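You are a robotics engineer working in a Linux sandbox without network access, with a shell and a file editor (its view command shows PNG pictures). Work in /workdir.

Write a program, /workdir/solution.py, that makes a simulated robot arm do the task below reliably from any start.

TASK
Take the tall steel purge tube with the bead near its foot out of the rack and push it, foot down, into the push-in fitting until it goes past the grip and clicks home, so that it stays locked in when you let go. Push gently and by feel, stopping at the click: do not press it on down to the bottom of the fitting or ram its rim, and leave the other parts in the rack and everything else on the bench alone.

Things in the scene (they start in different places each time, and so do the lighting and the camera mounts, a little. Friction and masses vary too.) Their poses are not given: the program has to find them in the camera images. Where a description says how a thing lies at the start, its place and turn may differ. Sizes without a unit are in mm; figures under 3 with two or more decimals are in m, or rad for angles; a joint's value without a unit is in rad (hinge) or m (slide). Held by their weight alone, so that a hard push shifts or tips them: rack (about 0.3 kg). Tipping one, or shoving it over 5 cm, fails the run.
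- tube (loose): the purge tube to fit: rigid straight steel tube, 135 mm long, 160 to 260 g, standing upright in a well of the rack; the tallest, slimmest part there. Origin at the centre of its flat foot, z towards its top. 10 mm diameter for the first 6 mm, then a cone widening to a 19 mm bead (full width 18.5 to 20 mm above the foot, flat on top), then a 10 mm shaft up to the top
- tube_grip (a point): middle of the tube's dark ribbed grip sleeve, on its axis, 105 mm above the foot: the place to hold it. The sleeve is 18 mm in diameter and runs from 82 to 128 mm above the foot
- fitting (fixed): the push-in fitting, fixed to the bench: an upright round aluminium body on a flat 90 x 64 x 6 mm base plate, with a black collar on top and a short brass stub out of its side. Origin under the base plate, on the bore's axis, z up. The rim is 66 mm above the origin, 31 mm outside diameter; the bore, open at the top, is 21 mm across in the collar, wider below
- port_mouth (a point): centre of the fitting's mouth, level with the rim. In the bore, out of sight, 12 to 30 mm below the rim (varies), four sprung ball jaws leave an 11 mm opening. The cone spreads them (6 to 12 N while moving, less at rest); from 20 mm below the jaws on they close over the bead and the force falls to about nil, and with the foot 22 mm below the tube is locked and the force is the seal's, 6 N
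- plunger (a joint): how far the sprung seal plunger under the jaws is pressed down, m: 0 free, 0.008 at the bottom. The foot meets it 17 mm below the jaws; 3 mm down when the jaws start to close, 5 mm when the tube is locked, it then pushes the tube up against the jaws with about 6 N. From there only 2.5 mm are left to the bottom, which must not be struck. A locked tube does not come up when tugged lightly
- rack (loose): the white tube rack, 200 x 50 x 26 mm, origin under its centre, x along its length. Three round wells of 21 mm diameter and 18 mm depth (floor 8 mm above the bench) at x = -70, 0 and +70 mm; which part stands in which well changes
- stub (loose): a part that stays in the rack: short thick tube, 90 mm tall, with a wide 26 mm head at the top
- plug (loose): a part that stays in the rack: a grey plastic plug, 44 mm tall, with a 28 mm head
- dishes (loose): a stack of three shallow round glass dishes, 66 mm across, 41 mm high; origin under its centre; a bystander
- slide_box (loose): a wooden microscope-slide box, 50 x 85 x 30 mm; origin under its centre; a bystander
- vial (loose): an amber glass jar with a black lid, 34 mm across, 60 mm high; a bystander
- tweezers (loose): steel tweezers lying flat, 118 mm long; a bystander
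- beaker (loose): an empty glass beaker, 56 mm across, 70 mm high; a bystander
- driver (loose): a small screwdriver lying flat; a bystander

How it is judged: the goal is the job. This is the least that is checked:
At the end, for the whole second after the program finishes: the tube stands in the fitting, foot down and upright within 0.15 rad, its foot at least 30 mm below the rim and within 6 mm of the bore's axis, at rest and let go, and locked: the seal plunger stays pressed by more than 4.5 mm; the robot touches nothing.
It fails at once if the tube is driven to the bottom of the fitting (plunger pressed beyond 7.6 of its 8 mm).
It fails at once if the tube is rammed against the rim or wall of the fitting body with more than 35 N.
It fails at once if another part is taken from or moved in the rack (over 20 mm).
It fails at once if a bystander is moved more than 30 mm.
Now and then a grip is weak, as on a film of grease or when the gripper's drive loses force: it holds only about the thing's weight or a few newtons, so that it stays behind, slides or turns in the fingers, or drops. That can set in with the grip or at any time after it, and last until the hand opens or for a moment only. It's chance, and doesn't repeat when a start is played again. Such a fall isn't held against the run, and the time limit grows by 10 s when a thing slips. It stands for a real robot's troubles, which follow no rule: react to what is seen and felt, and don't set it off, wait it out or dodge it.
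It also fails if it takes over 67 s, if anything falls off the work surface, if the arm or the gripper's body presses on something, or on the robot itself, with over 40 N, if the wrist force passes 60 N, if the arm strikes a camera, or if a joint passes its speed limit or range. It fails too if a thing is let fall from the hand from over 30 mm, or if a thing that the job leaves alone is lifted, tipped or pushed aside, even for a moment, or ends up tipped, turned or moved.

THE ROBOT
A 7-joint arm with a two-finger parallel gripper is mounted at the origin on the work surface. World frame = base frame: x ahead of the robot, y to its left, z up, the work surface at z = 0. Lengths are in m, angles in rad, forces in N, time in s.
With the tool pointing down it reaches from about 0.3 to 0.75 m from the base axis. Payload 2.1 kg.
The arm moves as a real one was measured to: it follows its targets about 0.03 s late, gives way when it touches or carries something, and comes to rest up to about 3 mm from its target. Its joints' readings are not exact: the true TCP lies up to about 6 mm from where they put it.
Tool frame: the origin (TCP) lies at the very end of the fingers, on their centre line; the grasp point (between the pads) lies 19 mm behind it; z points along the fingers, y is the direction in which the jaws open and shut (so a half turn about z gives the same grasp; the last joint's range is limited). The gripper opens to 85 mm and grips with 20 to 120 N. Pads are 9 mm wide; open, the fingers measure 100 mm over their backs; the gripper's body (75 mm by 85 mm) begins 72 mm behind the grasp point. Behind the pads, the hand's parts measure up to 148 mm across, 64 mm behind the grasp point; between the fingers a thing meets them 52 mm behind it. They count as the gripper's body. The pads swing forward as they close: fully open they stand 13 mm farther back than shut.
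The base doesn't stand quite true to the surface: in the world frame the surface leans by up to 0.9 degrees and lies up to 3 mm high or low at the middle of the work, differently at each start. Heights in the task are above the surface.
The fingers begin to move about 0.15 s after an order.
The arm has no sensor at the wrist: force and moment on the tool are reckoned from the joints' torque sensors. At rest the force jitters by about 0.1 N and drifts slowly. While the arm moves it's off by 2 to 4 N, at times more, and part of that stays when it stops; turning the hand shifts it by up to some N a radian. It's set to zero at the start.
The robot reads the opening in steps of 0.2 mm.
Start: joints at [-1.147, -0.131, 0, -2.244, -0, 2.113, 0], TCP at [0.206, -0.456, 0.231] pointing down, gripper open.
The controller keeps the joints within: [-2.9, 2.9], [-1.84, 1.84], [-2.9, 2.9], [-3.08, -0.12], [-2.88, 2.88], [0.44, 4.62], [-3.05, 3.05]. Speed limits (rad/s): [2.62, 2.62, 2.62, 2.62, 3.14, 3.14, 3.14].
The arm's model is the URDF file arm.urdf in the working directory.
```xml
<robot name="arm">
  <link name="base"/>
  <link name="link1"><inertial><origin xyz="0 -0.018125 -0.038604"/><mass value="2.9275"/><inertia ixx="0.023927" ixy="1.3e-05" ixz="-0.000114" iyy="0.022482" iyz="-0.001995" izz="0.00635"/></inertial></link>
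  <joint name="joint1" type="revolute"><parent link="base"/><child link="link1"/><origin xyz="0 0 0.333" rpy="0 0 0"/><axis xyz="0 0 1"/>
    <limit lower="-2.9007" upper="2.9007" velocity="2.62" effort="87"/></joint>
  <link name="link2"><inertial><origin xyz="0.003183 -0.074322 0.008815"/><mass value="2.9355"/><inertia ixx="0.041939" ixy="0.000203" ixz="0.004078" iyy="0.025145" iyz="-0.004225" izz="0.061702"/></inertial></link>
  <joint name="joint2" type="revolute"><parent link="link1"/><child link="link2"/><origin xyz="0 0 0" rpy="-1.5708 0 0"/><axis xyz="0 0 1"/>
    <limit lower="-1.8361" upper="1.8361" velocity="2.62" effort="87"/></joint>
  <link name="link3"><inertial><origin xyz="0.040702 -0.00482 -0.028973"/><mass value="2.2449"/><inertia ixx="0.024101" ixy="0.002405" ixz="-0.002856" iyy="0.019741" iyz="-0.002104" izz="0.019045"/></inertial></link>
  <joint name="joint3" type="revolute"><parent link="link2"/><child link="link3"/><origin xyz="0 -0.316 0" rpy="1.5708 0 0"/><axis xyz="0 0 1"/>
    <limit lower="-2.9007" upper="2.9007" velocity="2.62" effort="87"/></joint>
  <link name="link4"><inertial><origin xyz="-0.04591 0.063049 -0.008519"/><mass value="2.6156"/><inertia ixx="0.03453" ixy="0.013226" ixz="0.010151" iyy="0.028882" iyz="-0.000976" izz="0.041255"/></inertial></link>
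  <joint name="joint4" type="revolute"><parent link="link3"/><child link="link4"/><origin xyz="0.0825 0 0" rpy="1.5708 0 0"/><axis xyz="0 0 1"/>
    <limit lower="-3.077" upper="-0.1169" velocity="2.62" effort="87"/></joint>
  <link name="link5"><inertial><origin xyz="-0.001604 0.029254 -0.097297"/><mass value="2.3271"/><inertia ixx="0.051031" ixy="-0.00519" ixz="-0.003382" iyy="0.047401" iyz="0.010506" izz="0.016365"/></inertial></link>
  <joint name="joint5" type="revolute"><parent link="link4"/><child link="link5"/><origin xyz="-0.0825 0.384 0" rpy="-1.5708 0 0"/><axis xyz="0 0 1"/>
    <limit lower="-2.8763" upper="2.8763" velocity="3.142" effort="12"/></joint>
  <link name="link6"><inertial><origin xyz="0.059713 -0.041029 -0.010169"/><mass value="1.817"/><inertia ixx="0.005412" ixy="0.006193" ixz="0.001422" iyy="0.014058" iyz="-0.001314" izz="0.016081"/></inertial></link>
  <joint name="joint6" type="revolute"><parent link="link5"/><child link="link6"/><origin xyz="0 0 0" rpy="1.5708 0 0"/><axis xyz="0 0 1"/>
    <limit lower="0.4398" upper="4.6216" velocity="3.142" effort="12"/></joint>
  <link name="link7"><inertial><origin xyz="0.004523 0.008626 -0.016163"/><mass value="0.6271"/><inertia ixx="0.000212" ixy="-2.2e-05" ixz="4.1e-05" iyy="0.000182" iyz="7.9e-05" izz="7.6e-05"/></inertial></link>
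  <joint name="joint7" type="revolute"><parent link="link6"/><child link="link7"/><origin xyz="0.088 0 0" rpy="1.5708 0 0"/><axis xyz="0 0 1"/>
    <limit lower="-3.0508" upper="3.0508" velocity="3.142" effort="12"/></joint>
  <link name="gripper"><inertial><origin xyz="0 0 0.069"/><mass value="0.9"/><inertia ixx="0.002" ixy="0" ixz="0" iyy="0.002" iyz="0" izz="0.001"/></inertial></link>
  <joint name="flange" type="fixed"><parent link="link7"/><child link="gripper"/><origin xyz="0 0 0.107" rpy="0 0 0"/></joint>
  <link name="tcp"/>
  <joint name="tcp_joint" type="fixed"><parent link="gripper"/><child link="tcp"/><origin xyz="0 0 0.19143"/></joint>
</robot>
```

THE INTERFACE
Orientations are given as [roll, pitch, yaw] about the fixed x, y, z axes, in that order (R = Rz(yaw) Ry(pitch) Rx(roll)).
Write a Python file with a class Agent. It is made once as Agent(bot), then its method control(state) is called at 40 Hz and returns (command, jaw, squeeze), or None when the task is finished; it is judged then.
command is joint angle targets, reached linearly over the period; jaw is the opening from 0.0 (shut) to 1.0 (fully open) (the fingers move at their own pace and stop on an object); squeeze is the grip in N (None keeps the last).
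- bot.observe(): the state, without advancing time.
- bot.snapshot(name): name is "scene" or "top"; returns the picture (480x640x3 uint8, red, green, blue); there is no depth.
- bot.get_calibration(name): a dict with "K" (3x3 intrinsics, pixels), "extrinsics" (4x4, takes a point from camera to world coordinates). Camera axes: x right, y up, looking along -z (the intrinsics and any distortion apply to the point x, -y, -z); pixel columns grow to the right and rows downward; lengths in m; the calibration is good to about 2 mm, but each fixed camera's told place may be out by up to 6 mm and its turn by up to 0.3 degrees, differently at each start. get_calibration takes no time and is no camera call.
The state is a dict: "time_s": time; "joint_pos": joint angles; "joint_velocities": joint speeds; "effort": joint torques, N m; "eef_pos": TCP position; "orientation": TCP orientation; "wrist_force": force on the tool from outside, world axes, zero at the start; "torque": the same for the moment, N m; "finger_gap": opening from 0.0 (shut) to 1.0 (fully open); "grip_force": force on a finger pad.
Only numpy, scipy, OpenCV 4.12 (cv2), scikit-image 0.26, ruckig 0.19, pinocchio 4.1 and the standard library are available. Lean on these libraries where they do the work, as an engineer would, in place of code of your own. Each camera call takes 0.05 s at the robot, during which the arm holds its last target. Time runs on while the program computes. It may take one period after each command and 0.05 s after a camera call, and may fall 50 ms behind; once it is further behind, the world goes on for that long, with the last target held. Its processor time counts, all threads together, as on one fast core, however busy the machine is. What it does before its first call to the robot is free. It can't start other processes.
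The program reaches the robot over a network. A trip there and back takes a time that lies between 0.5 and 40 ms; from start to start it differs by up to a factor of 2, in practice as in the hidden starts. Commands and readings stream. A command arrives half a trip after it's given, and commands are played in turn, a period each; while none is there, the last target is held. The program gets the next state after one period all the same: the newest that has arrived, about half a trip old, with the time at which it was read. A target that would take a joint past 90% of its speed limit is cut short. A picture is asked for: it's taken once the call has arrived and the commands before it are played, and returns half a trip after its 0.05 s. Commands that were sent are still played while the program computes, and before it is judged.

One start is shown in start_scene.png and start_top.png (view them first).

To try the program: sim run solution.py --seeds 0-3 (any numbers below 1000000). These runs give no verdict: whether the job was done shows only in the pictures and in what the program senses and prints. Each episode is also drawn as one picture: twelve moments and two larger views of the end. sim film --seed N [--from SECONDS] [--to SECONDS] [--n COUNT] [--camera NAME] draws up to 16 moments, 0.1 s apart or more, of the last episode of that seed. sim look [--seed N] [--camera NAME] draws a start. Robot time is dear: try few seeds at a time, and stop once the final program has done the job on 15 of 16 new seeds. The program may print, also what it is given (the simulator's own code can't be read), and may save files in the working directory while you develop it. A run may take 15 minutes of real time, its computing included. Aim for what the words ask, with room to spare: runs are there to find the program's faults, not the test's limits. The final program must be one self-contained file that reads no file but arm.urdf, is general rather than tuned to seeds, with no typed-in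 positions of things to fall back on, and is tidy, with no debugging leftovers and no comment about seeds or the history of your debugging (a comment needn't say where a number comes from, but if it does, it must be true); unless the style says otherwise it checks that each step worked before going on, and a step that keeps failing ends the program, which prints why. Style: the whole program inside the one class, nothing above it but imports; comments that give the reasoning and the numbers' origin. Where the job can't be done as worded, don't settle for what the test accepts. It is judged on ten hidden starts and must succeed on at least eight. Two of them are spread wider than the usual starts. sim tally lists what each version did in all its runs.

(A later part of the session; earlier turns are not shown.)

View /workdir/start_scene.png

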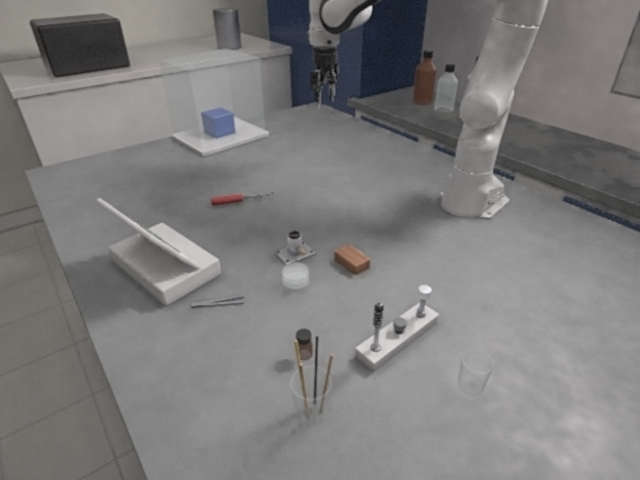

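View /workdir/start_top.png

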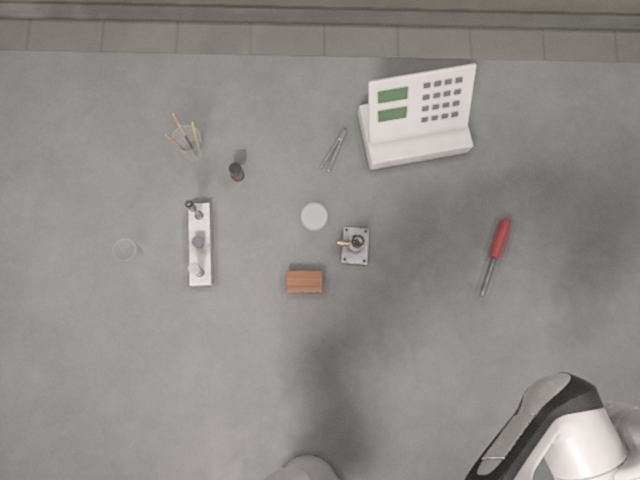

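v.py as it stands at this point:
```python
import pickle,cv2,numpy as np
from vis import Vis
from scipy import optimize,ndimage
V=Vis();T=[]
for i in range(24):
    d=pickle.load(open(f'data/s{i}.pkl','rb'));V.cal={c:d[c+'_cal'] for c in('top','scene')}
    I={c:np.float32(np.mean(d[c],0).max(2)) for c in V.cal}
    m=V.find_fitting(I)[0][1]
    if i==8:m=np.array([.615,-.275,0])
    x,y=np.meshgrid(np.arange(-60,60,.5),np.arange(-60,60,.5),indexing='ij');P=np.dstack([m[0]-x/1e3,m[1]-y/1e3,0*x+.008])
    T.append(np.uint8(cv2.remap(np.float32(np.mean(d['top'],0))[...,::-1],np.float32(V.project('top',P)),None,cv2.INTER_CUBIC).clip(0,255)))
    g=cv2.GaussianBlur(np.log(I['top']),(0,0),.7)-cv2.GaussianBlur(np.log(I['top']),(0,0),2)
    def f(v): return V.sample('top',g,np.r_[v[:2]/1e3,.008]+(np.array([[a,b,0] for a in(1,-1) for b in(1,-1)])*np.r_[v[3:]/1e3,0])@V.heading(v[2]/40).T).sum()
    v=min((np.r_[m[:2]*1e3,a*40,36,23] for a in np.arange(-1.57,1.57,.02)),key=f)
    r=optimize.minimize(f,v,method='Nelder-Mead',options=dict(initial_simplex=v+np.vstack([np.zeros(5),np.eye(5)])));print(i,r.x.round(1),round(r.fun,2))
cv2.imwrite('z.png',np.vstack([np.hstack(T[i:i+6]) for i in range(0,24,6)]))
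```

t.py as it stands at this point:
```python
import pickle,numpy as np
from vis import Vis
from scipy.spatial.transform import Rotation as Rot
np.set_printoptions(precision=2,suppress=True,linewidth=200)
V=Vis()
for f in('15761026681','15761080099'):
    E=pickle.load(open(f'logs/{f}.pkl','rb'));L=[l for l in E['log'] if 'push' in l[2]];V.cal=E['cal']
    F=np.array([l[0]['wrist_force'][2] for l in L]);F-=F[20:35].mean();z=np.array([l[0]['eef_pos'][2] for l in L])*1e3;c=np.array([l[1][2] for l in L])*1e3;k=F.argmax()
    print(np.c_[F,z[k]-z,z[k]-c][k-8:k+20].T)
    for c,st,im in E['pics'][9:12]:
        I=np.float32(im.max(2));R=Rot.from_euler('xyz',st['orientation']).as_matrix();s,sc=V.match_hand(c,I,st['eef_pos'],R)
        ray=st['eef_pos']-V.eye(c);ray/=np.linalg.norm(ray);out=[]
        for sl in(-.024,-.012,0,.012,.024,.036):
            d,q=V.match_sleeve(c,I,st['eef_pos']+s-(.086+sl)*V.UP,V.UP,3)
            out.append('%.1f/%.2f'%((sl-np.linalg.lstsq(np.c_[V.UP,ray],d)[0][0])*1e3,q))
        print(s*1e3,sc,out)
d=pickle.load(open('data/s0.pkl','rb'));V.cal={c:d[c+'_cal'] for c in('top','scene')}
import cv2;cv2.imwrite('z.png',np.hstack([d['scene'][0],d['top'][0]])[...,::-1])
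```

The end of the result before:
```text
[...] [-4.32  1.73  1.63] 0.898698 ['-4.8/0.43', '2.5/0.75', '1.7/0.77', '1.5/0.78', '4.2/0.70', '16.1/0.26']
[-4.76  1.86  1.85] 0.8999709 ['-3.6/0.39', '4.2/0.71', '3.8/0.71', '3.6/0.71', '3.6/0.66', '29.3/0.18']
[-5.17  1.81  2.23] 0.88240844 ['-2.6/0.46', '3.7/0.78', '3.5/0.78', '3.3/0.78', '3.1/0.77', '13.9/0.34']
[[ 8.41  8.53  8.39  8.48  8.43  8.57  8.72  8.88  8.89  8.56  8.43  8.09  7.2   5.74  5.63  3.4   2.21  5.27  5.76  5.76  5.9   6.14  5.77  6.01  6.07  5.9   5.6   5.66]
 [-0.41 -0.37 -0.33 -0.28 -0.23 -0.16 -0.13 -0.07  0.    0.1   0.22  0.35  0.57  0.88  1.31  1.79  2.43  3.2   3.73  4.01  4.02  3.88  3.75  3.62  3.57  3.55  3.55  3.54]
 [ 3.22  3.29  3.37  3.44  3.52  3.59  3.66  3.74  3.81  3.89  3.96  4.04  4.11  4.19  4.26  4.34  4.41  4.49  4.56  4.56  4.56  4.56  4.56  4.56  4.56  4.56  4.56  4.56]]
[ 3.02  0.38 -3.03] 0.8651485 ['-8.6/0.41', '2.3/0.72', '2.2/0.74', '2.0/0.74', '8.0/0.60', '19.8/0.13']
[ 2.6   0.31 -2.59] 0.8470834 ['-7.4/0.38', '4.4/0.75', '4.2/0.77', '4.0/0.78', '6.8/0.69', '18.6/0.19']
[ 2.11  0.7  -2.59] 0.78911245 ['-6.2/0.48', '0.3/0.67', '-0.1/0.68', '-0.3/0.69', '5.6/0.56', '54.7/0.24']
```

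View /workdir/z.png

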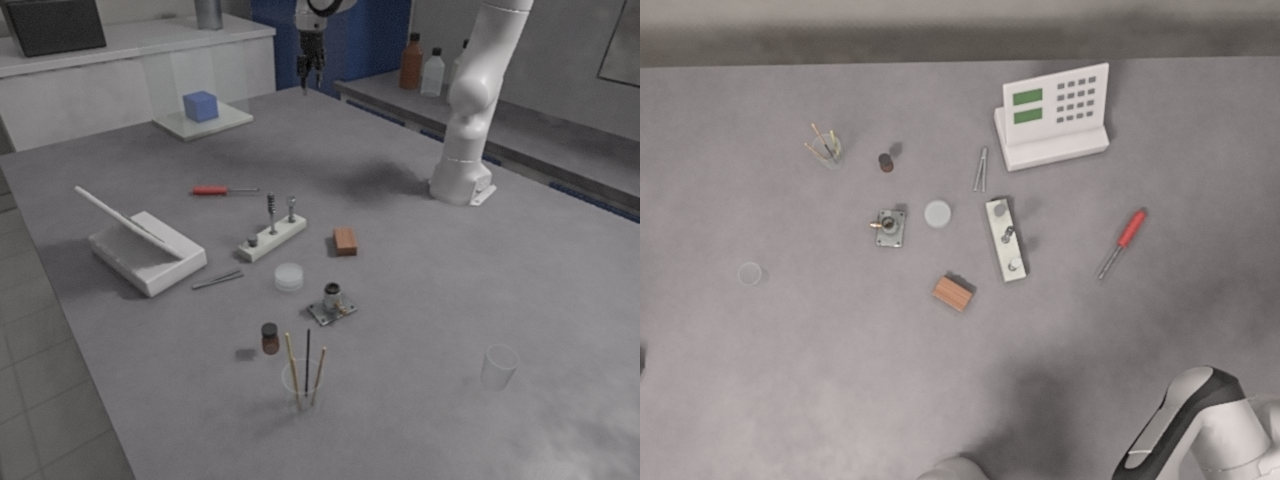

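```bash
cd /workdir; cat > solution.py <<'E'
import cv2
import numpy as np
import pinocchio as pin
from ruckig import InputParameter, Ruckig, Trajectory
from scipy import ndimage, optimize
from scipy.spatial.transform import Rotation


class Agent:
    """Takes the purge tube from the rack and clicks it into the push-in fitting.

    The cameras and the joint readings are each out by more than the pads' half width (4.5 mm)
    or the foot's play in the mouth (5.5 mm). So the hand is first shown to both cameras near
    each work place, and what they see is then placed relative to the hand. The push goes by
    force, and a tug proves the lock. A tube that slips is looked for and grasped anew.

    The job is a generator that yields once per control period. A step that cannot be done
    raises RuntimeError, which ends the program with its reason.
    """

    DT = 0.025
    UP = np.array([0.0, 0.0, 1.0])

    # From the task's description (m).
    RACK = (0.200, 0.050, 0.026)
    WELLS, WELL_FLOOR, WELL_DEPTH = (-0.070, 0.0, 0.070), 0.008, 0.018
    RIM, RIM_DIAMETER = 0.066, 0.031
    SLEEVE, SLEEVE_DIAMETER, GRIP = (0.082, 0.128), 0.018, 0.105
    PAD_SETBACK, FULL_GAP = 0.019, 0.085
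    LOCKED_DEPTH = (0.034, 0.052)  # jaws 12 to 30 mm below the rim, lock 22 mm below them
    TUBE_WEIGHT = 2.0  # N, the middle of 160 to 260 g

    # Read off camera pictures: the plate's four screws (x, y, height) and the collar's height.
    SCREWS, COLLAR = (0.0365, 0.0237, 0.008), 0.008
    # The black parts of one half of the hand, opened to the sleeve's width, fitted to pictures
    # of it in several poses: half thickness and (y, z) outline, in mm in the tool frame.
    HAND = (
        (6.4, ((17, -52), (22, -55), (21.5, -27), (17, -26))),
        (8.5, ((10.5, -69), (31.5, -71.5), (35.5, -64), (12, -55))),
        (12.5, ((37.5, -64), (63, -108.5), (51, -109), (28, -66.5))),
        (12.0, ((29.5, -113.5), (62, -113), (56, -98), (32, -110))),
        (16.5, ((7, -109), (20.5, -127), (21, -71), (12.5, -68))),
        (7.5, ((0, -136), (43.5, -136), (39.5, -119), (16.5, -88), (0, -91.5))),
    )

    MAP_STEP = 0.0025  # about one pixel of the top camera
    OPEN_GAP = 0.040  # 11 mm clear on each side of the sleeve, yet clear of the neighbours
    SQUEEZE = 80.0
    # The foot clears the stub (98 mm) even if the tube hangs 50 mm too low, by its very top.
    CARRY_HEIGHT = 0.240
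    # In recorded pushes the lock lay about 2.8 mm past the point where the force began to fall.
    # Stopping a little beyond that leaves about 2 of the 2.5 mm to the bottom.
    CLICK_TRAVEL = 0.0031
    # Pictures give the tube's place in the fingers to about 3 mm; beyond this it has slid.
    SLIDE_LIMIT = 0.008

    def __init__(self, bot):
        self.model = pin.buildModelFromUrdf("arm.urdf")
        self.data = self.model.createData()
        self.tcp = self.model.getFrameId("tcp")
        self.limits = (self.model.lowerPositionLimit + 0.08, self.model.upperPositionLimit - 0.08)
        self.bot = bot
        self.cal = {cam: bot.get_calibration(cam) for cam in ("top", "scene")}
        self.q = None
        self.gap = self.SLEEVE_DIAMETER
        self.job = self.run()

    def control(self, state):
        self.pos = np.array(state["eef_pos"])
        self.rot = Rotation.from_euler("xyz", state["orientation"]).as_matrix()
        self.force = np.array(state["wrist_force"])
        self.opening = state["finger_gap"] * self.FULL_GAP
        if self.q is None:
            self.q = self.home = np.array(state["joint_pos"])
        try:
            next(self.job)
        except StopIteration:
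            return None
        except RuntimeError as reason:
            print(f"Giving up: {reason}.")
            return None
        return self.q, self.gap / self.FULL_GAP, self.SQUEEZE

    # ------------------------------------------------------------------ the job

    def run(self):
        yield from self.survey()
        place, foot, axis = "rack", self.well, self.UP
        for _ in range(4):
            if place == "bench":
                yield from self.grasp_lying(foot, axis)
            else:
                yield from self.grasp_standing(foot, axis)
            locked = False
            if self.holding() and place == "fitting":
                # It may be locked already, and another push would then strike the bottom.
                locked = (yield from self.tug()) == "locked"
            if self.holding() and not locked:
                yield from self.lift()
            if self.holding() and not locked:
                place = "fitting"
                yield from self.present()
                locked = yield from self.seat()
            yield from self.let_go()
            if locked:
                print("The tube is locked in the fitting.")
                return
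            print("The tube is not held firmly; looking for it to grasp it again.")
            place, foot, axis = yield from self.find_again(place)
        raise RuntimeError("the tube was not locked in after four grasps")

    def survey(self):
        """Finds the tube and the mouth in the arm's own coordinates."""
        for _ in range(3):
            self.first = {cam: self.picture(cam, 2) for cam in self.cal}
            found = self.find_parts(self.first)
            if found:
                break
            yield
        else:
            raise RuntimeError("cannot make out the tube in its rack and the fitting")
        well, sleeve, base, collar = found

        # The arm hides an upright hand from the top camera, so the hand is tipped outwards to
        # 0.7 rad from the line of sight. Nearer than 0.56 m that would over-bend the elbow.
        self.top_errors = []
        for target in (base, well):
            bearing = np.arctan2(target[1], target[0])
            outward = self.heading(bearing)[:, 0]
            p = outward * np.clip(np.hypot(*target[:2]), 0.56, 0.64) + 0.23 * self.UP
            ray = p - self.eye("top")
            tilt = 0.7 + np.arctan2(ray @ outward, -ray[2])
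            error = yield from self.show_hand("top", p, self.pointing(bearing, tilt))
            self.top_errors.append((target, error))
        p = np.r_[well[:2], 0.18]
        self.scene_error = yield from self.show_hand("scene", p, self.pointing(self.facing(p)))

        self.well = self.triangulate(self.WELL_FLOOR, (well, self.WELL_DEPTH), (sleeve, self.GRIP))
        self.fitting_views = ((base, self.SCREWS[2] - self.RIM), (collar, 0.0))
        self.mouth = self.triangulate(self.RIM, *self.fitting_views)

    def grasp_standing(self, foot, axis):
        """Grasps the sleeve from above. The jaws close along the scene camera's line of sight,
        so the narrow pads need accuracy only across it, where that camera is best."""
        R = self.tipped(axis) @ self.pointing(self.facing(foot) - np.pi / 2)
        p = foot + (self.GRIP - self.PAD_SETBACK) * axis
        self.gap = self.OPEN_GAP
        yield from self.swing(p + 0.08 * axis, R)
        yield from self.line(p, 0.12)
        yield from self.settle(p)
        yield from self.close_on(foot, axis)

    def grasp_lying(self, foot, axis):
        """Grasps a fallen tube with the fingers slanted 30 degrees towards its foot: steep
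        enough to pass between bystanders, and the tube can still be held upright afterwards."""
        across = np.cross(self.UP, axis)
        across /= np.linalg.norm(across)
        grip = foot + 0.100 * axis
        options = []
        for slant in np.radians([30, 15, 0]):
            z = -np.sin(slant) * axis - np.cos(slant) * np.cross(axis, across)
            for y in (across, -across):
                R = np.c_[np.cross(y, z), y, z]
                ends = [self.posture(grip + h * self.UP, R) for h in (0.0, 0.15)]
                if all(q is not None for q in ends) and np.abs(ends[0] - ends[1]).max() < 0.8:
                    options.append((abs(ends[0][6]), R))
            if options:
                break
        else:
            raise RuntimeError("the fallen tube is out of reach")
        R = min(options, key=lambda option: option[0])[1]
        p = grip + 0.005 * R[:, 2]
        self.gap = self.OPEN_GAP
        yield from self.swing(np.r_[p[:2], self.CARRY_HEIGHT], R)
        yield from self.line(p + 0.10 * self.UP, 0.3)
        yield from self.line(p + 0.02 * self.UP, 0.1)
        yield from self.settle(p + 0.02 * self.UP)
        # The pads must reach below the tube's axis, 9 mm above the bench: feel for the bench.
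        tare = self.force[2]
        while self.force[2] - tare < 5 and self.pos[2] > p[2] - 0.008:
            self.nudge(np.r_[0.05 * (p - self.pos)[:2], -0.012 * self.DT])
            yield
        if self.pos[2] > p[2] + 0.004:
            yield from self.line(np.r_[p[:2], self.CARRY_HEIGHT], 0.2)
            raise RuntimeError("there is no room for the fingers beside the fallen tube")
        # Back off, as the pads swing about 2 mm forward while they close.
        yield from self.settle(self.pos + 0.003 * self.UP, 0.6)
        yield from self.close_on(foot, axis)

    def close_on(self, foot, axis):
        """Closes slowly, not to knock the tube, and notes how it lies in the hand."""
        self.tare = self.force - self.TUBE_WEIGHT * self.UP
        for self.gap in np.linspace(self.OPEN_GAP, 0.015, 22):
            yield
        self.gap = 0.0
        yield from self.wait(0.4)
        self.held_foot, self.held_axis = (foot - self.pos) @ self.rot, axis @ self.rot

    def holding(self):
        """The sleeve holds the fingers about 16 mm apart, the bare shaft about 8 mm."""
        return self.gap == 0 and 0.005 < self.opening < 0.024

    def foot(self):
        return self.pos + self.rot @ self.held_foot

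    def lift(self):
        """Draws a standing tube out along its axis, then rises to carrying height."""
        p, R = self.fk(self.q)
        axis = R @ self.held_axis
        if axis[2] > 0.8:
            p = p + 0.025 * axis
            yield from self.line(p, 0.06)
        yield from self.line(np.r_[p[:2], max(p[2], self.CARRY_HEIGHT)], 0.25)
        yield from self.wait(0.1)

    def present(self):
        """Carries the tube upright to just above the mouth, checking hand and tube on the way."""
        upright = self.tipped(self.fk(self.q)[1] @ self.held_axis).T @ self.fk(self.q)[1]
        turn = self.facing(self.mouth) - np.arctan2(upright[0, 1], -upright[1, 1])
        above = self.mouth + 0.065 * self.UP
        # Best is the hand's flat side to the scene camera, which then sees the sleeve between
        # the fingers. A slanted hand may need another heading to stay within the joints' range.
        for extra in (0, np.pi, 0.5, -0.5, np.pi + 0.5, np.pi - 0.5, 1, -1, np.pi + 1, np.pi - 1):
            R = self.heading(turn + extra) @ upright
            p = above - R @ self.held_foot
            ends = [self.posture(p - drop * self.UP, R) for drop in (0.0, 0.125)]
            if all(q is not None for q in ends) and np.abs(ends[0] - ends[1]).max() < 0.8:
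                break
        else:
            raise RuntimeError("the tube cannot be held upright over the fitting with this grasp")
        yield from self.swing(p, R)
        error = yield from self.sight_hand("scene")
        if error is not None:
            self.scene_error = error
            self.mouth = self.triangulate(self.RIM, *self.fitting_views)
        if self.holding():
            self.check_slide()
            p = self.mouth + 0.008 * self.UP - R @ self.held_foot
            yield from self.line(p, 0.1)
            yield from self.settle(p, 0.3)

    def seat(self):
        """Pushes until a tug proves the lock. Returns False if the tube needs a new grasp."""
        # Rings of further tries, 5 mm apart: closer than the foot's play in the mouth.
        search = [radius * self.heading(a)[:, 0] for radius, count in ((0.005, 6), (0.010, 10))
                  for a in np.arange(count) * 2 * np.pi / count]
        failures = 0
        while self.holding():
            outcome = yield from self.push()
            if not self.holding() or self.check_slide():
                break
            if outcome == "rim":
                if not search:
                    raise RuntimeError("the foot keeps landing on the rim of the fitting")
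                print("The foot met the rim; trying beside it.")
                yield from self.settle(self.pos + 0.006 * self.UP, 0.3)
                shift = self.mouth + search.pop(0) - self.foot()
                yield from self.settle(self.pos + shift * [1, 1, 0], 0.4)
                continue
            result = yield from self.tug()
            if result == "locked":
                return True
            # Push again only if the tube is seen to have come up with the hand. If it was the
            # fingers that slid, it may be locked.
            if result != "free" or not self.holding() or self.check_slide() is not False:
                break
            failures += 1
            if failures == 3:
                raise RuntimeError(f"three pushes did not lock the tube (the last: {outcome})")
            print(f"Not locked ({outcome}); pushing again.")
        return False

    def push(self):
        """Lowers the tube by feel. Returns "click", "rim", "jam" or "no click"."""
        aim, trace, readings = self.pos[:2].copy(), [], []
        # The force reading shifts when the arm moves, so it is tared on the way down.
        for _ in range(14):
            self.yield_sideways(aim, np.zeros(3), -0.008)
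            yield
            readings.append(self.force)
        self.tare = np.mean(readings[-6:], 0)
        while self.holding():
            load = self.force - self.tare
            depth = self.mouth[2] - self.foot()[2]
            trace.append((depth, load[2]))
            depths, loads = np.array(trace).T

            # The cone's force builds up over 10 mm; 6 N within 0.5 mm is something solid.
            if load[2] > 20 or load[2] - loads[depths > depth - 0.0005][-20:].min() > 6:
                yield from self.unload(3.0)
                return "rim" if depth < 0.007 else "jam"

            # The click: over the bead the force falls by 6 N or more within 3 mm, while the
            # reading itself wanders by about 1 N.
            near = depths > depth - 0.003
            peak = loads[near].max()
            if depth > self.LOCKED_DEPTH[0] - 0.014 and peak > 4.5 and load[2] < peak - 1.8:
                crest = depths[near & (loads > peak - 0.5)].max()
                yield from self.finish_click(self.pos[2] + depth - crest - self.CLICK_TRAVEL)
                return "click"
            if depth > self.LOCKED_DEPTH[1] + 0.008:
                return "no click"
            speed = np.interp(load[2], (2.0, 5.0), (0.009, 0.003))
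            self.yield_sideways(aim, load * (depth > 0.002), -speed)
            yield
        return "no click"

    def finish_click(self, goal):
        """Ends the push with the TCP at the given height. The arm is a spring (1.8 to 5 N/mm
        as measured) that jumps ahead when the force falls, so any lead beyond the goal is
        taken out of the command at once and the rest is crept."""
        self.nudge(max(goal - self.fk(self.q)[0][2], 0.0) * self.UP)
        yield from self.wait(0.2)
        while self.pos[2] > goal and self.force[2] - self.tare[2] < 11:
            self.nudge(-0.003 * self.DT * self.UP)
            yield
        yield from self.wait(0.15)

    def yield_sideways(self, aim, load, climb):
        """One step up or down, holding the TCP over aim. Aim itself gives way to side loads
        beyond the reading's 1.5 N of wander, so that the fitting centres the tube."""
        size = np.linalg.norm(load[:2])
        if size > 1.5:
            aim += load[:2] / size * min(size - 1.5, 4.0) * 0.001 * self.DT
        self.nudge(np.r_[0.05 * (aim - self.pos[:2]), climb * self.DT])

    def unload(self, level):
        """Eases the hand up or down until the vertical load is about the given one."""
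        for _ in range(40):
            excess = self.force[2] - self.tare[2] - level
            if abs(excess) < 1.5:
                break
            self.nudge(np.sign(excess) * 0.010 * self.DT * self.UP)
            yield

    def tug(self):
        """Pulls with 4 N over the tube's weight. Returns "locked" if it holds at once,
        "free" if the hand rises 18 mm, and "unclear" if it holds only after giving way."""
        aim, start = self.pos[:2].copy(), self.pos[2]
        while self.pos[2] - start < 0.018:
            load, risen = self.force - self.tare, self.pos[2] - start
            if load[2] < -4:
                yield from self.wait(0.2)
                risen = self.pos[2] - start
                yield from self.unload(0.0)
                return "locked" if risen < 0.003 else "unclear"
            self.yield_sideways(aim, load, 0.007 if risen < 0.003 else 0.015)
            yield
        yield from self.wait(0.2)
        return "free"

    def let_go(self):
        """Opens, and draws the fingers back until they are clear of a standing tube."""
        self.gap = self.OPEN_GAP
        yield from self.wait(0.45)
        if self.opening < self.OPEN_GAP - 0.005:
            yield from self.wait(0.5)
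        if self.opening < self.OPEN_GAP - 0.005:
            raise RuntimeError("the hand does not open")
        p = self.fk(self.q)[0]
        yield from self.line(np.r_[p[:2], max(p[2], 0.22)], 0.2)

    def find_again(self, place):
        """Returns the place ("rack", "fitting" or "bench"), foot and axis of a lost tube."""
        yield from self.wait(0.3)
        if place != "bench":
            pose = self.find_standing(place, self.picture("scene", 2))
            if pose:
                return place, *pose
        # With the arm back at its start, new pictures differ from the first only by the tube.
        yield from self.swing(*self.fk(self.home))
        for _ in range(3):
            yield from self.wait(0.3)
            images = {cam: self.picture(cam, 2) for cam in self.cal}
            pose = self.find_lying(images)
            if pose:
                return "bench", *pose
            for place in ("fitting", "rack"):
                pose = self.find_standing(place, images["scene"])
                if pose:
                    return place, *pose
        raise RuntimeError("the tube slipped from the hand and cannot be found")

    # ------------------------------------------------------------------ moving the arm

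    @staticmethod
    def heading(angle):
        return Rotation.from_euler("z", angle).as_matrix()

    @staticmethod
    def pointing(yaw, tilt=0.0):
        """The hand pointing down, its fingers tipped by tilt towards the heading yaw."""
        return Rotation.from_euler("xyz", [np.pi, -tilt, yaw]).as_matrix()

    def tipped(self, axis):
        """The least rotation that takes the vertical to axis."""
        return Rotation.align_vectors(axis, self.UP)[0].as_matrix()

    def facing(self, p):
        """The yaw at which a hand at p shows its flat side to the scene camera."""
        x, y, _ = self.eye("scene") - p
        return np.arctan2(y, x)

    def fk(self, q):
        pin.framesForwardKinematics(self.model, self.data, q)
        frame = self.data.oMf[self.tcp]
        return frame.translation.copy(), frame.rotation.copy()

    def ik(self, p, R, q):
        """Damped least squares from q, within the joint limits. R = None leaves the turn free."""
        for _ in range(60):
            here, turn = self.fk(q)
            error = p - here if R is None else np.r_[p - here, pin.log3(R @ turn.T)]
            if np.abs(error).max() < 1e-6:
                break
            J = pin.computeFrameJacobian(self.model, self.data, q, self.tcp, pin.LOCAL_WORLD_ALIGNED)
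            J = J[:len(error)]
            step = J.T @ np.linalg.solve(J @ J.T + 1e-4 * np.eye(len(error)), error)
            q = np.clip(q + step / max(1.0, np.abs(step).max() / 0.3), *self.limits)
        return q

    def posture(self, p, R):
        """An elbow-up solution for the pose with room to every joint limit, or None."""
        for wrist in (0.0, 1.0, -1.0):
            q = np.array([np.arctan2(p[1], p[0]), 0, 0, -2.1, wrist, 2.2, 0])
            rest = self.fk(q)[1].T @ R
            q[6] = np.arctan2(rest[1, 0] - rest[0, 1], rest[0, 0] + rest[1, 1])
            q = self.ik(p, R, q)
            here, turn = self.fk(q)
            room = min((q - self.limits[0]).min(), (self.limits[1] - q).min())
            if np.linalg.norm(here - p) + np.linalg.norm(turn - R) < 1e-3 and room > 0.02:
                return q
        return None

    def swing(self, p, R):
        """A free move. The posture is blended joint by joint, which cannot flip the wrist, but
        the TCP is held to an even arc about the base, since a plain blend sags by centimetres."""
        goal = self.posture(p, R)
        if goal is None:
            raise RuntimeError(f"the arm cannot reach {np.round(p, 3)}")
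        ends = [(np.hypot(x, y), np.arctan2(y, x), z) for x, y, z in (self.fk(self.q)[0], p)]
        radius, bearing, z = np.linspace(*ends, 31).T
        points = np.c_[radius * np.cos(bearing), radius * np.sin(bearing), z]
        knots = [self.ik(point, None, q) for point, q in zip(points, np.linspace(self.q, goal, 31))]
        yield from self.follow(points, np.array(knots), 0.5)

    def line(self, p, speed):
        """A straight move without turning the hand."""
        start, R = self.fk(self.q)
        points, knots = np.linspace(start, p, 16), [self.q]
        for point in points[1:]:
            knots.append(self.ik(point, R, knots[-1]))
        if np.linalg.norm(self.fk(knots[-1])[0] - p) > 0.002:
            raise RuntimeError(f"the arm cannot move straight to {np.round(p, 3)}")
        yield from self.follow(points, np.array(knots), speed)

    def follow(self, points, knots, speed):
        """Plays a joint path smoothly, within the TCP speed and about half the joints' limit."""
        seconds = (len(knots) - 1) * max(np.abs(np.diff(knots, axis=0)).max() / 1.4,
                                         np.linalg.norm(np.diff(points, axis=0), axis=1).max() / speed)
        if seconds < 1e-3:
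            return
        plan, path = InputParameter(1), Trajectory(1)
        plan.target_position = [seconds]
        plan.max_velocity, plan.max_acceleration, plan.max_jerk = [1.0], [3.0], [25.0]
        Ruckig(1).calculate(plan, path)
        clock = np.linspace(0, seconds, len(knots))
        for t in np.arange(self.DT, path.duration + self.DT, self.DT):
            along = path.at_time(min(t, path.duration))[0][0]
            self.q = np.array([np.interp(along, clock, joint) for joint in knots.T])
            yield

    def nudge(self, step):
        p, R = self.fk(self.q)
        self.q = self.ik(p + step, R, self.q)

    def settle(self, p, seconds=0.4):
        """Brings the measured TCP to a nearby point; friction leaves the arm short otherwise."""
        yield from self.wait(0.12)
        for _ in range(round(seconds / self.DT)):
            self.nudge(0.12 * (p - self.pos))
            yield

    def wait(self, seconds):
        for _ in range(round(seconds / self.DT)):
            yield

    # ------------------------------------------------------------------ cameras

    def picture(self, cam, count=1):
        """The brightest colour channel, in which only black and grey things look dark."""
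        return np.float32(np.mean([self.bot.snapshot(cam) for _ in range(count)], 0).max(2))

    def eye(self, cam):
        return self.cal[cam]["extrinsics"][:3, 3]

    def project(self, cam, points):
        K, T = self.cal[cam]["K"], self.cal[cam]["extrinsics"]
        u = ((points - T[:3, 3]) @ T[:3, :3] * [1, -1, -1]) @ K.T
        return u[..., :2] / u[..., 2:]

    def sample(self, cam, image, points):
        u = self.project(cam, points)
        return ndimage.map_coordinates(image, [u[..., 1], u[..., 0]], order=1, mode="nearest")

    def bench_map(self, image, z):
        """The top picture resampled on a level grid over the arm's reach, and that grid."""
        x, y = np.mgrid[0.22:0.84:self.MAP_STEP, -0.52:0.52:self.MAP_STEP]
        points = np.dstack([x, y, np.full_like(x, z)])
        return self.sample("top", image, points), points.reshape(-1, 3)

    def show_hand(self, cam, p, R):
        """Returns the camera's error near p; tries other backgrounds if the hand is unclear."""
        for aside in (0.0, 0.08, 0.16):
            turn = self.heading(-np.sign(p[1]) * aside)
            yield from self.swing(turn @ p, turn @ R)
            error = yield from self.sight_hand(cam)
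            if error is not None:
                return error
        raise RuntimeError(f"cannot make out the hand in the {cam} camera")

    def sight_hand(self, cam):
        """Where the camera sees the hand less where the joints put it, or None if unclear."""
        yield from self.wait(0.3)

        def prism(half, outline):
            corners = np.array([(x, y, z) for y, z in outline for x in (half, -half)])
            return self.pos + corners @ self.rot.T / 1000

        solids = [prism(half, [(side * y, z) for y, z in outline])
                  for half, outline in self.HAND for side in (1, -1)]
        region = prism(15, [(side * y, z) for y, z in ((72, -100), (72, -88), (32, -20))
                            for side in (1, -1)])
        error, score = self.match(cam, self.picture(cam), solids, region, 12)
        return error if score > 0.7 else None

    def error_near(self, cam, point):
        """The camera's error as last seen (scene) or as seen nearest to the point (top)."""
        if cam == "scene":
            return self.scene_error
        return min(self.top_errors, key=lambda seen: np.linalg.norm(seen[0] - point))[1]

    def triangulate(self, height, top, scene):
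        """The point that best fits both cameras' corrected rays (1 mm) and its expected height
        (4 mm). Each view is a point on the ray and that feature's height over the sought point."""
        A, b = [self.UP[None] / 4], [[height / 4]]
        for cam, (point, above) in (("top", top), ("scene", scene)):
            across = np.linalg.svd([point - self.eye(cam)])[2][1:]
            A.append(across)
            b.append(across @ (point - self.error_near(cam, point) - above * self.UP))
        return np.linalg.lstsq(np.vstack(A), np.concatenate(b), rcond=None)[0]

    # ------------------------------------------------------------------ matching dark shapes

    @staticmethod
    def cylinder(base, axis, start, end, diameter):
        angles = np.linspace(0, 2 * np.pi, 24, endpoint=False)
        ring = np.c_[np.cos(angles), np.sin(angles)] @ np.linalg.svd([axis])[2][1:] * diameter / 2
        return np.vstack([base + start * axis + ring, base + end * axis + ring])

    def silhouette(self, cam, solids, corner, size):
        """Convex solids drawn 8 times oversampled into a window, then softened like a picture."""
        fine = np.zeros((size[1] * 8, size[0] * 8), np.uint8)
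        for solid in solids:
            u = (self.project(cam, solid) - corner + 0.5) * 8 - 0.5
            cv2.fillConvexPoly(fine, cv2.convexHull(np.int32(np.round(u * 16))), 255, cv2.LINE_8, 4)
        coarse = cv2.resize(fine, tuple(size), interpolation=cv2.INTER_AREA)
        return cv2.GaussianBlur(np.float32(coarse) / 255, (0, 0), 0.7)

    def match(self, cam, image, solids, region, reach):
        """Finds dark solids within reach pixels of their place, comparing inside region only.
        Returns their shift across the line of sight (m) and a score of up to 1."""
        T, focal = self.cal[cam]["extrinsics"], self.cal[cam]["K"][0, 0]
        pixel = (T[:3, 3] - region.mean(0)) @ T[:3, 2] / focal
        shift = np.zeros(3)
        for span in (reach, 2, 2):
            u = self.project(cam, region + shift)
            corner = np.int32(np.floor(u.min(0))) - 2
            size = np.int32(np.ceil(u.max(0))) + 3 - corner
            model = self.silhouette(cam, [solid + shift for solid in solids], corner, size)
            mask = self.silhouette(cam, [region + shift], corner, size) > 0.5
            inside, outside = mask & (model > 0.8), mask & (model < 0.1)
            if not (inside.any() and outside.any()):
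                return shift, 0.0
            window = cv2.getRectSubPix(image, tuple(size + 2 * span), tuple(corner + (size - 1) / 2))
            # Capped at the background's level, so that glints and white things do not pull.
            window = np.minimum(window, np.median(window[span:-span, span:-span][outside]))
            fit = cv2.matchTemplate(window, 1 - model, cv2.TM_CCOEFF_NORMED, mask=np.uint8(mask))
            fit = np.nan_to_num(fit, posinf=0, neginf=0)
            i, j = np.add(np.unravel_index(fit[1:-1, 1:-1].argmax(), (2 * span - 1,) * 2), 1)
            before, after = fit[[i, i - 1], [j - 1, j]], fit[[i, i + 1], [j + 1, j]]
            vertex = (after - before) / np.maximum(2 * fit[i, j] - before - after, 1e-6) / 2
            right, down = np.array([j, i]) - span + np.clip(vertex, -1, 1)
            shift = shift + (right * T[:3, 0] - down * T[:3, 1]) * pixel
        patch = window[i:i + size[1], j:j + size[0]] + 1
        contrast = 1 - patch[inside].mean() / patch[outside].mean()
        return shift, fit[i, j] * np.sqrt(np.clip(contrast / 0.3, 0, 1))

    def match_sleeve(self, cam, image, foot, axis, reach):
        image = cv2.morphologyEx(image, cv2.MORPH_OPEN, np.ones((4, 1)))  # wipes the ribs' glints
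        start, end = self.SLEEVE
        sleeve = self.cylinder(foot, axis, start, end, self.SLEEVE_DIAMETER)
        region = self.cylinder(foot, axis, start - 0.010, end + 0.010, 0.032)
        return self.match(cam, image, [sleeve], region, reach)

    def match_collar(self, cam, image, mouth, reach):
        collar = self.cylinder(mouth, self.UP, -self.COLLAR, 0, self.RIM_DIAMETER)
        region = self.cylinder(mouth, self.UP, -self.COLLAR - 0.002, 0.002, 0.046)
        return self.match(cam, image, [collar], region, reach)

    # ------------------------------------------------------------------ finding things

    def find_parts(self, images):
        """Points on the cameras' rays, or None: the mouth of the tube's well (top camera), its
        sleeve (scene), the centre of the fitting's screws (top) and its mouth (scene). Glare
        spoils the sleeve and collar from above, so the top camera uses the rack and screws."""
        centre, R, rack_score = self.find_rack(images["top"])
        base, fitting_score = self.find_fitting(images)
        mouth = np.r_[base[:2], self.RIM]
        # The two cameras disagree by much the same everywhere, which narrows the second search.
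        offset, _ = self.match_collar("scene", images["scene"], mouth, 9)
        wells = []
        for x in self.WELLS:
            well = centre + x * R[:, 0]
            foot = well - self.WELL_DEPTH * self.UP + offset
            shift, score = self.match_sleeve("scene", images["scene"], foot, self.UP, 5)
            wells.append((score, well, foot + shift + self.GRIP * self.UP))
        sleeve_score, well, sleeve = max(wells, key=lambda found: found[0])
        if rack_score < 0.3 or fitting_score < 1.6 or sleeve_score < 0.4:
            return None
        return well, sleeve, base, mouth + offset

    def polish(self, cost, place, yaw):
        """Refines a pose on the bench; the search runs in mm and 1/60 rad."""
        def pose(v):
            return place + [v[0] / 1000, v[1] / 1000, 0], self.heading(yaw + v[2] / 60)

        options = dict(initial_simplex=np.vstack([np.zeros(3), 1.5 * np.eye(3)]), xatol=0.05, fatol=1e-3)
        return pose(optimize.minimize(lambda v: cost(*pose(v)), np.zeros(3),
                                      method="Nelder-Mead", options=options).x)

    def peaks(self, response, count):
        """Flat indices of the strongest local maxima."""
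        found = np.flatnonzero(response == ndimage.maximum_filter(response, 11))
        return found[np.argsort(-response.flat[found])[:count]]

    def find_rack(self, image):
        """The rack's top face: a rectangle of its size that is brighter inside on every side."""
        length, width, height = self.RACK
        t = np.linspace(-0.9, 0.9, 15)
        edges, normals = [], []
        for side in (1, -1):
            edges.append(np.c_[0 * t + side * length / 2, t * width / 2, 0 * t])
            normals.append((side, 0, 0))
            for half in (1, -1):
                edges.append(np.c_[(t + half) * length / 4, 0 * t + side * width / 2, 0 * t])
                normals.append((0, side, 0))
        edges, normals = np.array(edges), np.array(normals, float)

        plan, points = self.bench_map(np.log(image + 5), height)
        slope = np.gradient(cv2.GaussianBlur(plan, (0, 0), 1.0))
        rows, columns, pad = *plan.shape, 44
        best = (-np.inf,)
        for yaw in np.radians(np.arange(-90, 90, 4)):
            R, drops = self.heading(yaw), []
            for edge, (nx, ny, _) in zip(edges, np.float32(normals @ R.T)):
                # Capped, so that a few strong edges cannot outvote a faint, complete outline.
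                drop = np.pad(np.clip(-(slope[0] * nx + slope[1] * ny) / 0.04, -1, 1), pad)
                cells = np.int32(np.round(edge[::2] @ R.T / self.MAP_STEP)) + pad
                drops.append(sum(drop[i:i + rows, j:j + columns] for i, j, _ in cells) / len(cells))
            score = (np.mean(drops, 0) + np.min(drops, 0)) / 2
            if score.max() > best[0]:
                best = (score.max(), points[score.argmax()], yaw)

        def cost(centre, R):
            inner, outer = (self.sample("top", image, centre + (edges + d * normals[:, None]) @ R.T)
                            for d in (-0.002, 0.002))
            return -np.mean(np.arcsinh((inner - outer) / 15))

        return *self.polish(cost, *best[1:]), best[0]

    def find_fitting(self, images):
        """The fitting: four dark screws round a black collar. The vial's lid has no screws."""
        grey = np.log(images["top"] + 5)
        around = [np.roll(grey, (i, j), (0, 1)) for i in (-2, 0, 2) for j in (-2, 0, 2) if i or j]
        dots = np.sqrt(np.clip(np.min(around, 0) - grey - 0.015, 0, 0.4))
        pattern = np.array([(x, y, 0) for x in (1, -1) for y in (1, -1)]) * self.SCREWS
        yaws = np.radians(np.arange(-90, 90, 3))
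        turned = np.array([pattern @ self.heading(yaw).T for yaw in yaws])

        # Glare can wash out either the screws or the collar, so both propose places.
        plan, points = self.bench_map(dots, self.SCREWS[2])
        plan = cv2.dilate(plan, np.ones((2, 2)))
        votes = np.zeros_like(plan)
        for cells in np.int32(np.round(turned / self.MAP_STEP)):
            four = np.array([np.roll(plan, (-i, -j), (0, 1)) for i, j, _ in cells])
            votes = np.maximum(votes, four.mean(0) + four.min(0))
        plan, _ = self.bench_map(grey, self.RIM)
        blobs = cv2.GaussianBlur(plan, (0, 0), 9) - cv2.GaussianBlur(plan, (0, 0), 3.5)

        grid = np.mgrid[-6:7, -6:7, 0:1].reshape(3, -1).T / 1000
        found = []
        for place in points[np.r_[self.peaks(votes, 7), self.peaks(blobs, 7)]]:
            four = self.sample("top", dots, place + grid[:, None, None] + turned)
            fit = four.mean(-1) + np.sort(four, -1)[..., 1]  # the body may hide one screw
            i, k = np.unravel_index(fit.argmax(), fit.shape)
            mouth = np.r_[(place + grid[i])[:2], self.RIM]
            collar = sum(self.match_collar(cam, images[cam], mouth, reach)[1]
                         for cam, reach in (("top", 2), ("scene", 8)))
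            found.append((min(2 * fit.max(), 1.2) + collar - 0.4, place + grid[i], yaws[k]))
        score, place, yaw = max(found, key=lambda candidate: candidate[0])
        smooth = cv2.GaussianBlur(dots ** 2, (0, 0), 0.7)
        base, _ = self.polish(lambda p, R: -self.sample("top", smooth, p + pattern @ R.T).sum(), place, yaw)
        return base, score

    def check_slide(self):
        """Looks whether the tube has slid along the fingers, and if so notes its new place.
        Returns True or False, or None if the sleeve cannot be made out."""
        image = self.picture("scene")
        foot, axis = self.foot() + self.scene_error, self.rot @ self.held_axis
        ray = foot + self.GRIP * axis - self.eye("scene")
        found = []
        for guess in np.arange(-0.048, 0.025, 0.012):
            shift, score = self.match_sleeve("scene", image, foot + guess * axis, axis, 3)
            found.append((score, guess + np.linalg.lstsq(np.c_[axis, ray], shift, rcond=None)[0][0]))
        score, slide = max(found)
        if score < 0.5:
            return None
        if abs(slide) < self.SLIDE_LIMIT:
            return False
        print(f"The tube has slid {1000 * slide:+.0f} mm in the fingers.")
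        self.held_foot = self.held_foot + slide * self.held_axis
        return True

    def find_standing(self, place, image):
        """The foot and axis of a tube left in its well or in the fitting, or None. The hole
        fixes one point of it, so the sleeve's place in the scene picture settles the rest."""
        toward = self.heading(self.facing(self.well if place == "rack" else self.mouth))

        def pose(v):
            if place == "rack":  # leans any way about the well's mouth
                lean, pivot, inside = (v[1], v[0]), self.well + self.WELL_DEPTH * self.UP, self.WELL_DEPTH
            else:  # stands at any depth; closing jaws will right a lean along the line of sight
                lean, pivot, inside = (0.0, v[0]), self.mouth - 0.015 * self.UP, v[1] - 0.015
            axis = toward @ [*lean, 1.0]
            axis /= np.linalg.norm(axis)
            return pivot - inside * axis, axis

        def sleeve(v):
            foot, axis = pose(v)
            return foot + self.GRIP * axis + self.scene_error

        def refine(v, reach):
            foot, axis = pose(v)
            shift, score = self.match_sleeve("scene", image, foot + self.scene_error, axis, reach)
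            seen = self.project("scene", sleeve(v) + shift)
            return score, optimize.least_squares(lambda w: self.project("scene", sleeve(w)) - seen, v).x

        if place == "rack":
            guesses = [(a, b) for a in np.linspace(-0.4, 0.4, 5) for b in (-0.3, 0.0, 0.3)]
        else:
            guesses = [(a, b) for a in (-0.15, 0.0, 0.15) for b in (0.020, 0.035, 0.050)]
        _, v = max((refine(np.array(v), 5) for v in guesses), key=lambda found: found[0])
        score, v = refine(v, 2)
        foot, axis = pose(v)
        return (foot, axis) if score > 0.55 and axis[2] > 0.85 else None

    def find_lying(self, images):
        """The foot and axis of a fallen tube, or None, from what has changed in the pictures."""
        change = {cam: np.log((images[cam] + 5) / (self.first[cam] + 5)) for cam in images}
        change = {cam: image - np.median(image) for cam, image in change.items()}

        def evidence(cam, grips, axes):
            """High for a new dark bar (the sleeve) in line with a new thin one (the shaft)."""
            across = np.cross(axes, grips - self.eye(cam))
            across /= np.linalg.norm(across, axis=-1, keepdims=True)

            def strip(along, aside):
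                points = (grips + aside * across)[:, None] + along[:, None] * axes[:, None]
                return self.sample(cam, change[cam], points)

            along = np.linspace(-0.020, 0.020, 5)
            core = (strip(along, -0.005) + strip(along, 0.005)) / 2
            sleeve = (strip(along, -0.013) + strip(along, 0.013)) / 2 - core
            along = np.linspace(-0.095, -0.030, 10)
            shaft = sum(weight * np.abs(strip(along, aside)) for aside, weight in
                        ((-0.003, 1), (0, 1), (0.003, 1), (-0.010, -1.5), (0.010, -1.5))) / 3
            return sleeve.mean(1) + 2 * shaft.mean(1)

        def directions(yaws, pitches):
            yaw, pitch = (a.ravel() for a in np.meshgrid(yaws, pitches))
            return np.c_[np.cos(yaw) * np.cos(pitch), np.sin(yaw) * np.cos(pitch), np.sin(pitch)]

        radius = self.SLEEVE_DIAMETER / 2
        plan, points = self.bench_map(change["top"], radius)
        grid = np.mgrid[-6:7:3, -6:7:3, 0:1].reshape(3, -1).T / 1000
        level = directions(np.radians(np.arange(0, 360, 3)), [0.0])
        offsets, axes = np.repeat(grid, len(level), 0), np.tile(level, (len(grid), 1))
        found = []
        for place in points[self.peaks(-cv2.GaussianBlur(plan, (0, 0), 3), 4)]:
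            score = evidence("top", place + offsets, axes)
            found.append((score.max(), place + offsets[score.argmax()], axes[score.argmax()]))
        score, grip, axis = max(found, key=lambda candidate: candidate[0])
        if score < 0.3:
            return None

        # The second view gives the height, in case it has come to rest on something.
        seen, guess = {}, grip - self.error_near("top", grip)
        for cam, reach in (("top", 3), ("scene", 8)):
            start = guess + self.error_near(cam, grip)
            shift, score = self.match_sleeve(cam, 100 * np.exp(change[cam]), start - self.GRIP * axis, axis, reach)
            seen[cam] = start + shift * (score > 0.5)
        grip = self.triangulate(radius, (seen["top"], 0.0), (seen["scene"], 0.0))
        yaw = np.arctan2(axis[1], axis[0])
        axes = directions(yaw + np.linspace(-0.2, 0.2, 21), np.linspace(-0.5, 0.5, 21))
        score = sum(evidence(cam, np.tile(seen[cam], (len(axes), 1)), axes) for cam in seen)
        score[grip[2] - self.GRIP * axes[:, 2] < -0.003] = -np.inf  # no foot under the bench
        best = axes[score.argmax()]
        if abs(best[2]) > 0.12:
            axis = best
        if grip[2] > 0.07:  # that high it is standing in a hole
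            return None
        return grip - self.GRIP * axis, axis
E
cat > mk.sh <<'E'
#!/bin/bash
# usage: mk.sh [extra.py]
cat solution.py $1 logwrap.py > dev.py
E
chmod +x mk.sh
cat > t.py <<'E'
import pickle,numpy as np,itertools,time
from solution import Agent
np.set_printoptions(precision=2,suppress=True,linewidth=200)
d=pickle.load(open('data/s0.pkl','rb'))
class B:
    def get_calibration(s,c): return d[c+'_cal']
A=Agent(B());UP=A.UP;allq=[];Ts=[];V=0;acc=0;dev=0
pts=[np.array([x,y,0]) for x in(.34,.52,.72) for y in(-.42,-.1,.15,.4) if np.hypot(x,y)<.78]
for m,w in itertools.permutations(pts,2):
    A.q=d['st']['joint_pos'].copy();Q=[A.q]
    def go(p,R):
        z=[]
        z0=A.fk(A.q)[0][2]
        for _ in A.swing(p,R):Q.append(A.q);z.append(A.fk(A.q)[0][2])
        assert not z or min(z)>min(z0,p[2])-.003,(p,min(z))
    for t in(m,w):
        a=np.arctan2(t[1],t[0]); u=np.array([np.cos(a),np.sin(a),0]);p=u*np.clip(np.hypot(*t[:2]),.56,.64)+.23*UP;ray=p-A.eye('top')
        go(p,A.pointing(a,.7+np.arctan2(ray@u,-ray[2])))
    go(w+.18*UP,A.pointing(A.facing(w)));Ts.append(len(Q)/40)
    go(w+.17*UP,A.pointing(A.facing(w)-1.57));go(w+.24*UP,A.pointing(A.facing(w)-1.57));go(m+.217*UP,A.pointing(A.facing(m)))
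    allq+=Q;V=max(V,np.abs(np.diff(Q,axis=0)).max()*40);acc=max(acc,np.abs(np.diff(Q,2,axis=0)).max()*1600)
print(np.min(allq,0),np.max(allq,0),V,acc,np.percentile(Ts,[0,50,100]))
for i in range(24):
    d=pickle.load(open(f'data/s{i}.pkl','rb'));A=Agent(B());I={c:np.float32(np.mean(d[c][:2],0).max(2)) for c in A.cal}
    t=time.time();r=A.find_parts(I);print(i,round(time.time()-t,2),np.ravel(r)*1e3,A.find_fitting(I)[1].round(2))
E
python t.py
```

```text
[-1.15 -0.61 -0.   -2.93 -0.    1.78 -1.87] [ 0.87  0.66  0.   -1.14  0.    3.89  2.1 ] 1.4000000000000234 4.931645600295553 [3.92 5.16 7.17]
0 0.75 [ 568.13 -124.78   26.    581.87 -131.67  108.5   606.67  159.77    8.    619.18  151.94   63.59] 2.49
1 0.74 [ 589.19  118.16   26.    581.86  116.62  120.41  501.79 -169.51    8.    493.85 -168.68   71.44] 2.57
2 0.63 [ 435.29 -294.32   26.    437.57 -288.05  104.6   465.56  261.08    8.    465.86  265.6    61.  ] 2.51
3 0.47 [ 580.73  170.52   26.    573.99  177.35  111.06  645.35 -203.18    8.    639.65 -192.89   59.48] 2.51
4 0.61 [ 541.75 -100.81   26.    547.98 -105.38  112.95  663.25  229.04    8.    665.23  224.53   69.28] 2.48
5 0.53 [ 596.07  217.78   26.    595.68  216.    115.34  656.81 -193.93    8.    657.37 -198.72   70.84] 2.52
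6 0.51 [525.56  64.71  26.   532.27  63.06 109.24 670.71 -70.23   8.   675.99 -71.85  63.36] 2.58
7 0.7 [ 558.33 -173.47   26.    551.13 -167.62  112.43  521.96  179.08    8.    513.31  182.72   69.  ] 2.55
8 0.67 [ 474.58  270.     26.    478.79  272.61  105.91  616.97 -308.79    8.    621.35 -309.14   62.28] 2.44
9 0.73 [ 454.84 -252.53   26.    449.89 -245.95  109.64  610.93  253.02    8.    605.41  258.36   64.56] 2.56
10 0.51 [ 628.64  184.6    26.    636.37  185.34  105.87  402.07 -268.15    8.    409.11 -271.11   63.54] 2.59
11 0.7 [ 475.65  112.44   26.    474.88  115.11  110.77  668.05 -151.93    8.    668.82 -149.25   62.55] 2.41
12 0.73 [ 672.84 -138.18   26.    673.54 -137.8   112.    424.14  325.06    8.    426.83  326.06   62.7 ] 2.32
13 0.59 [623.87 -60.09  26.   616.85 -56.27 115.11 515.33 233.05   8.   509.64 232.44  71.73] 2.48
14 0.68 [ 537.33  163.74   26.    547.37  155.45  113.14  478.83 -187.61    8.    491.05 -194.77   63.18] 2.48
15 0.44 [ 579.54 -226.24   26.    584.96 -221.12  102.53  467.52  113.32    8.    471.21  119.71   55.55] 2.59
16 0.45 [ 430.57 -306.77   26.    433.52 -303.75  107.37  627.51  122.34    8.    630.69  122.96   62.77] 2.51
17 0.47 [ 639.64  235.88   26.    640.21  236.16  112.24  640.06 -242.92    8.    641.71 -238.05   59.63] 2.43
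18 0.5 [ 557.92 -377.34   26.    554.   -376.78  115.49  484.86  205.93    8.    484.82  209.68   62.07] 2.46
19 0.46 [ 657.06 -204.88   26.    652.68 -200.54  112.07  542.77  149.56    8.    536.05  150.42   70.9 ] 2.43
20 0.58 [ 619.78  299.75   26.    617.66  296.77  117.77  590.57 -191.02    8.    586.55 -192.56   70.82] 2.57
21 0.55 [ 508.9  -124.6    26.    510.61 -121.01  107.6   498.48  176.36    8.    500.03  177.57   63.37] 2.33
22 0.72 [ 542.52  161.71   26.    535.61  166.31  113.73  484.78 -143.67    8.    479.72 -139.86   66.02] 2.56
23 0.58 [592.26 -44.96  26.   588.48 -38.41 108.61 528.65 255.22   8.   524.45 262.1   61.58] 2.53
```

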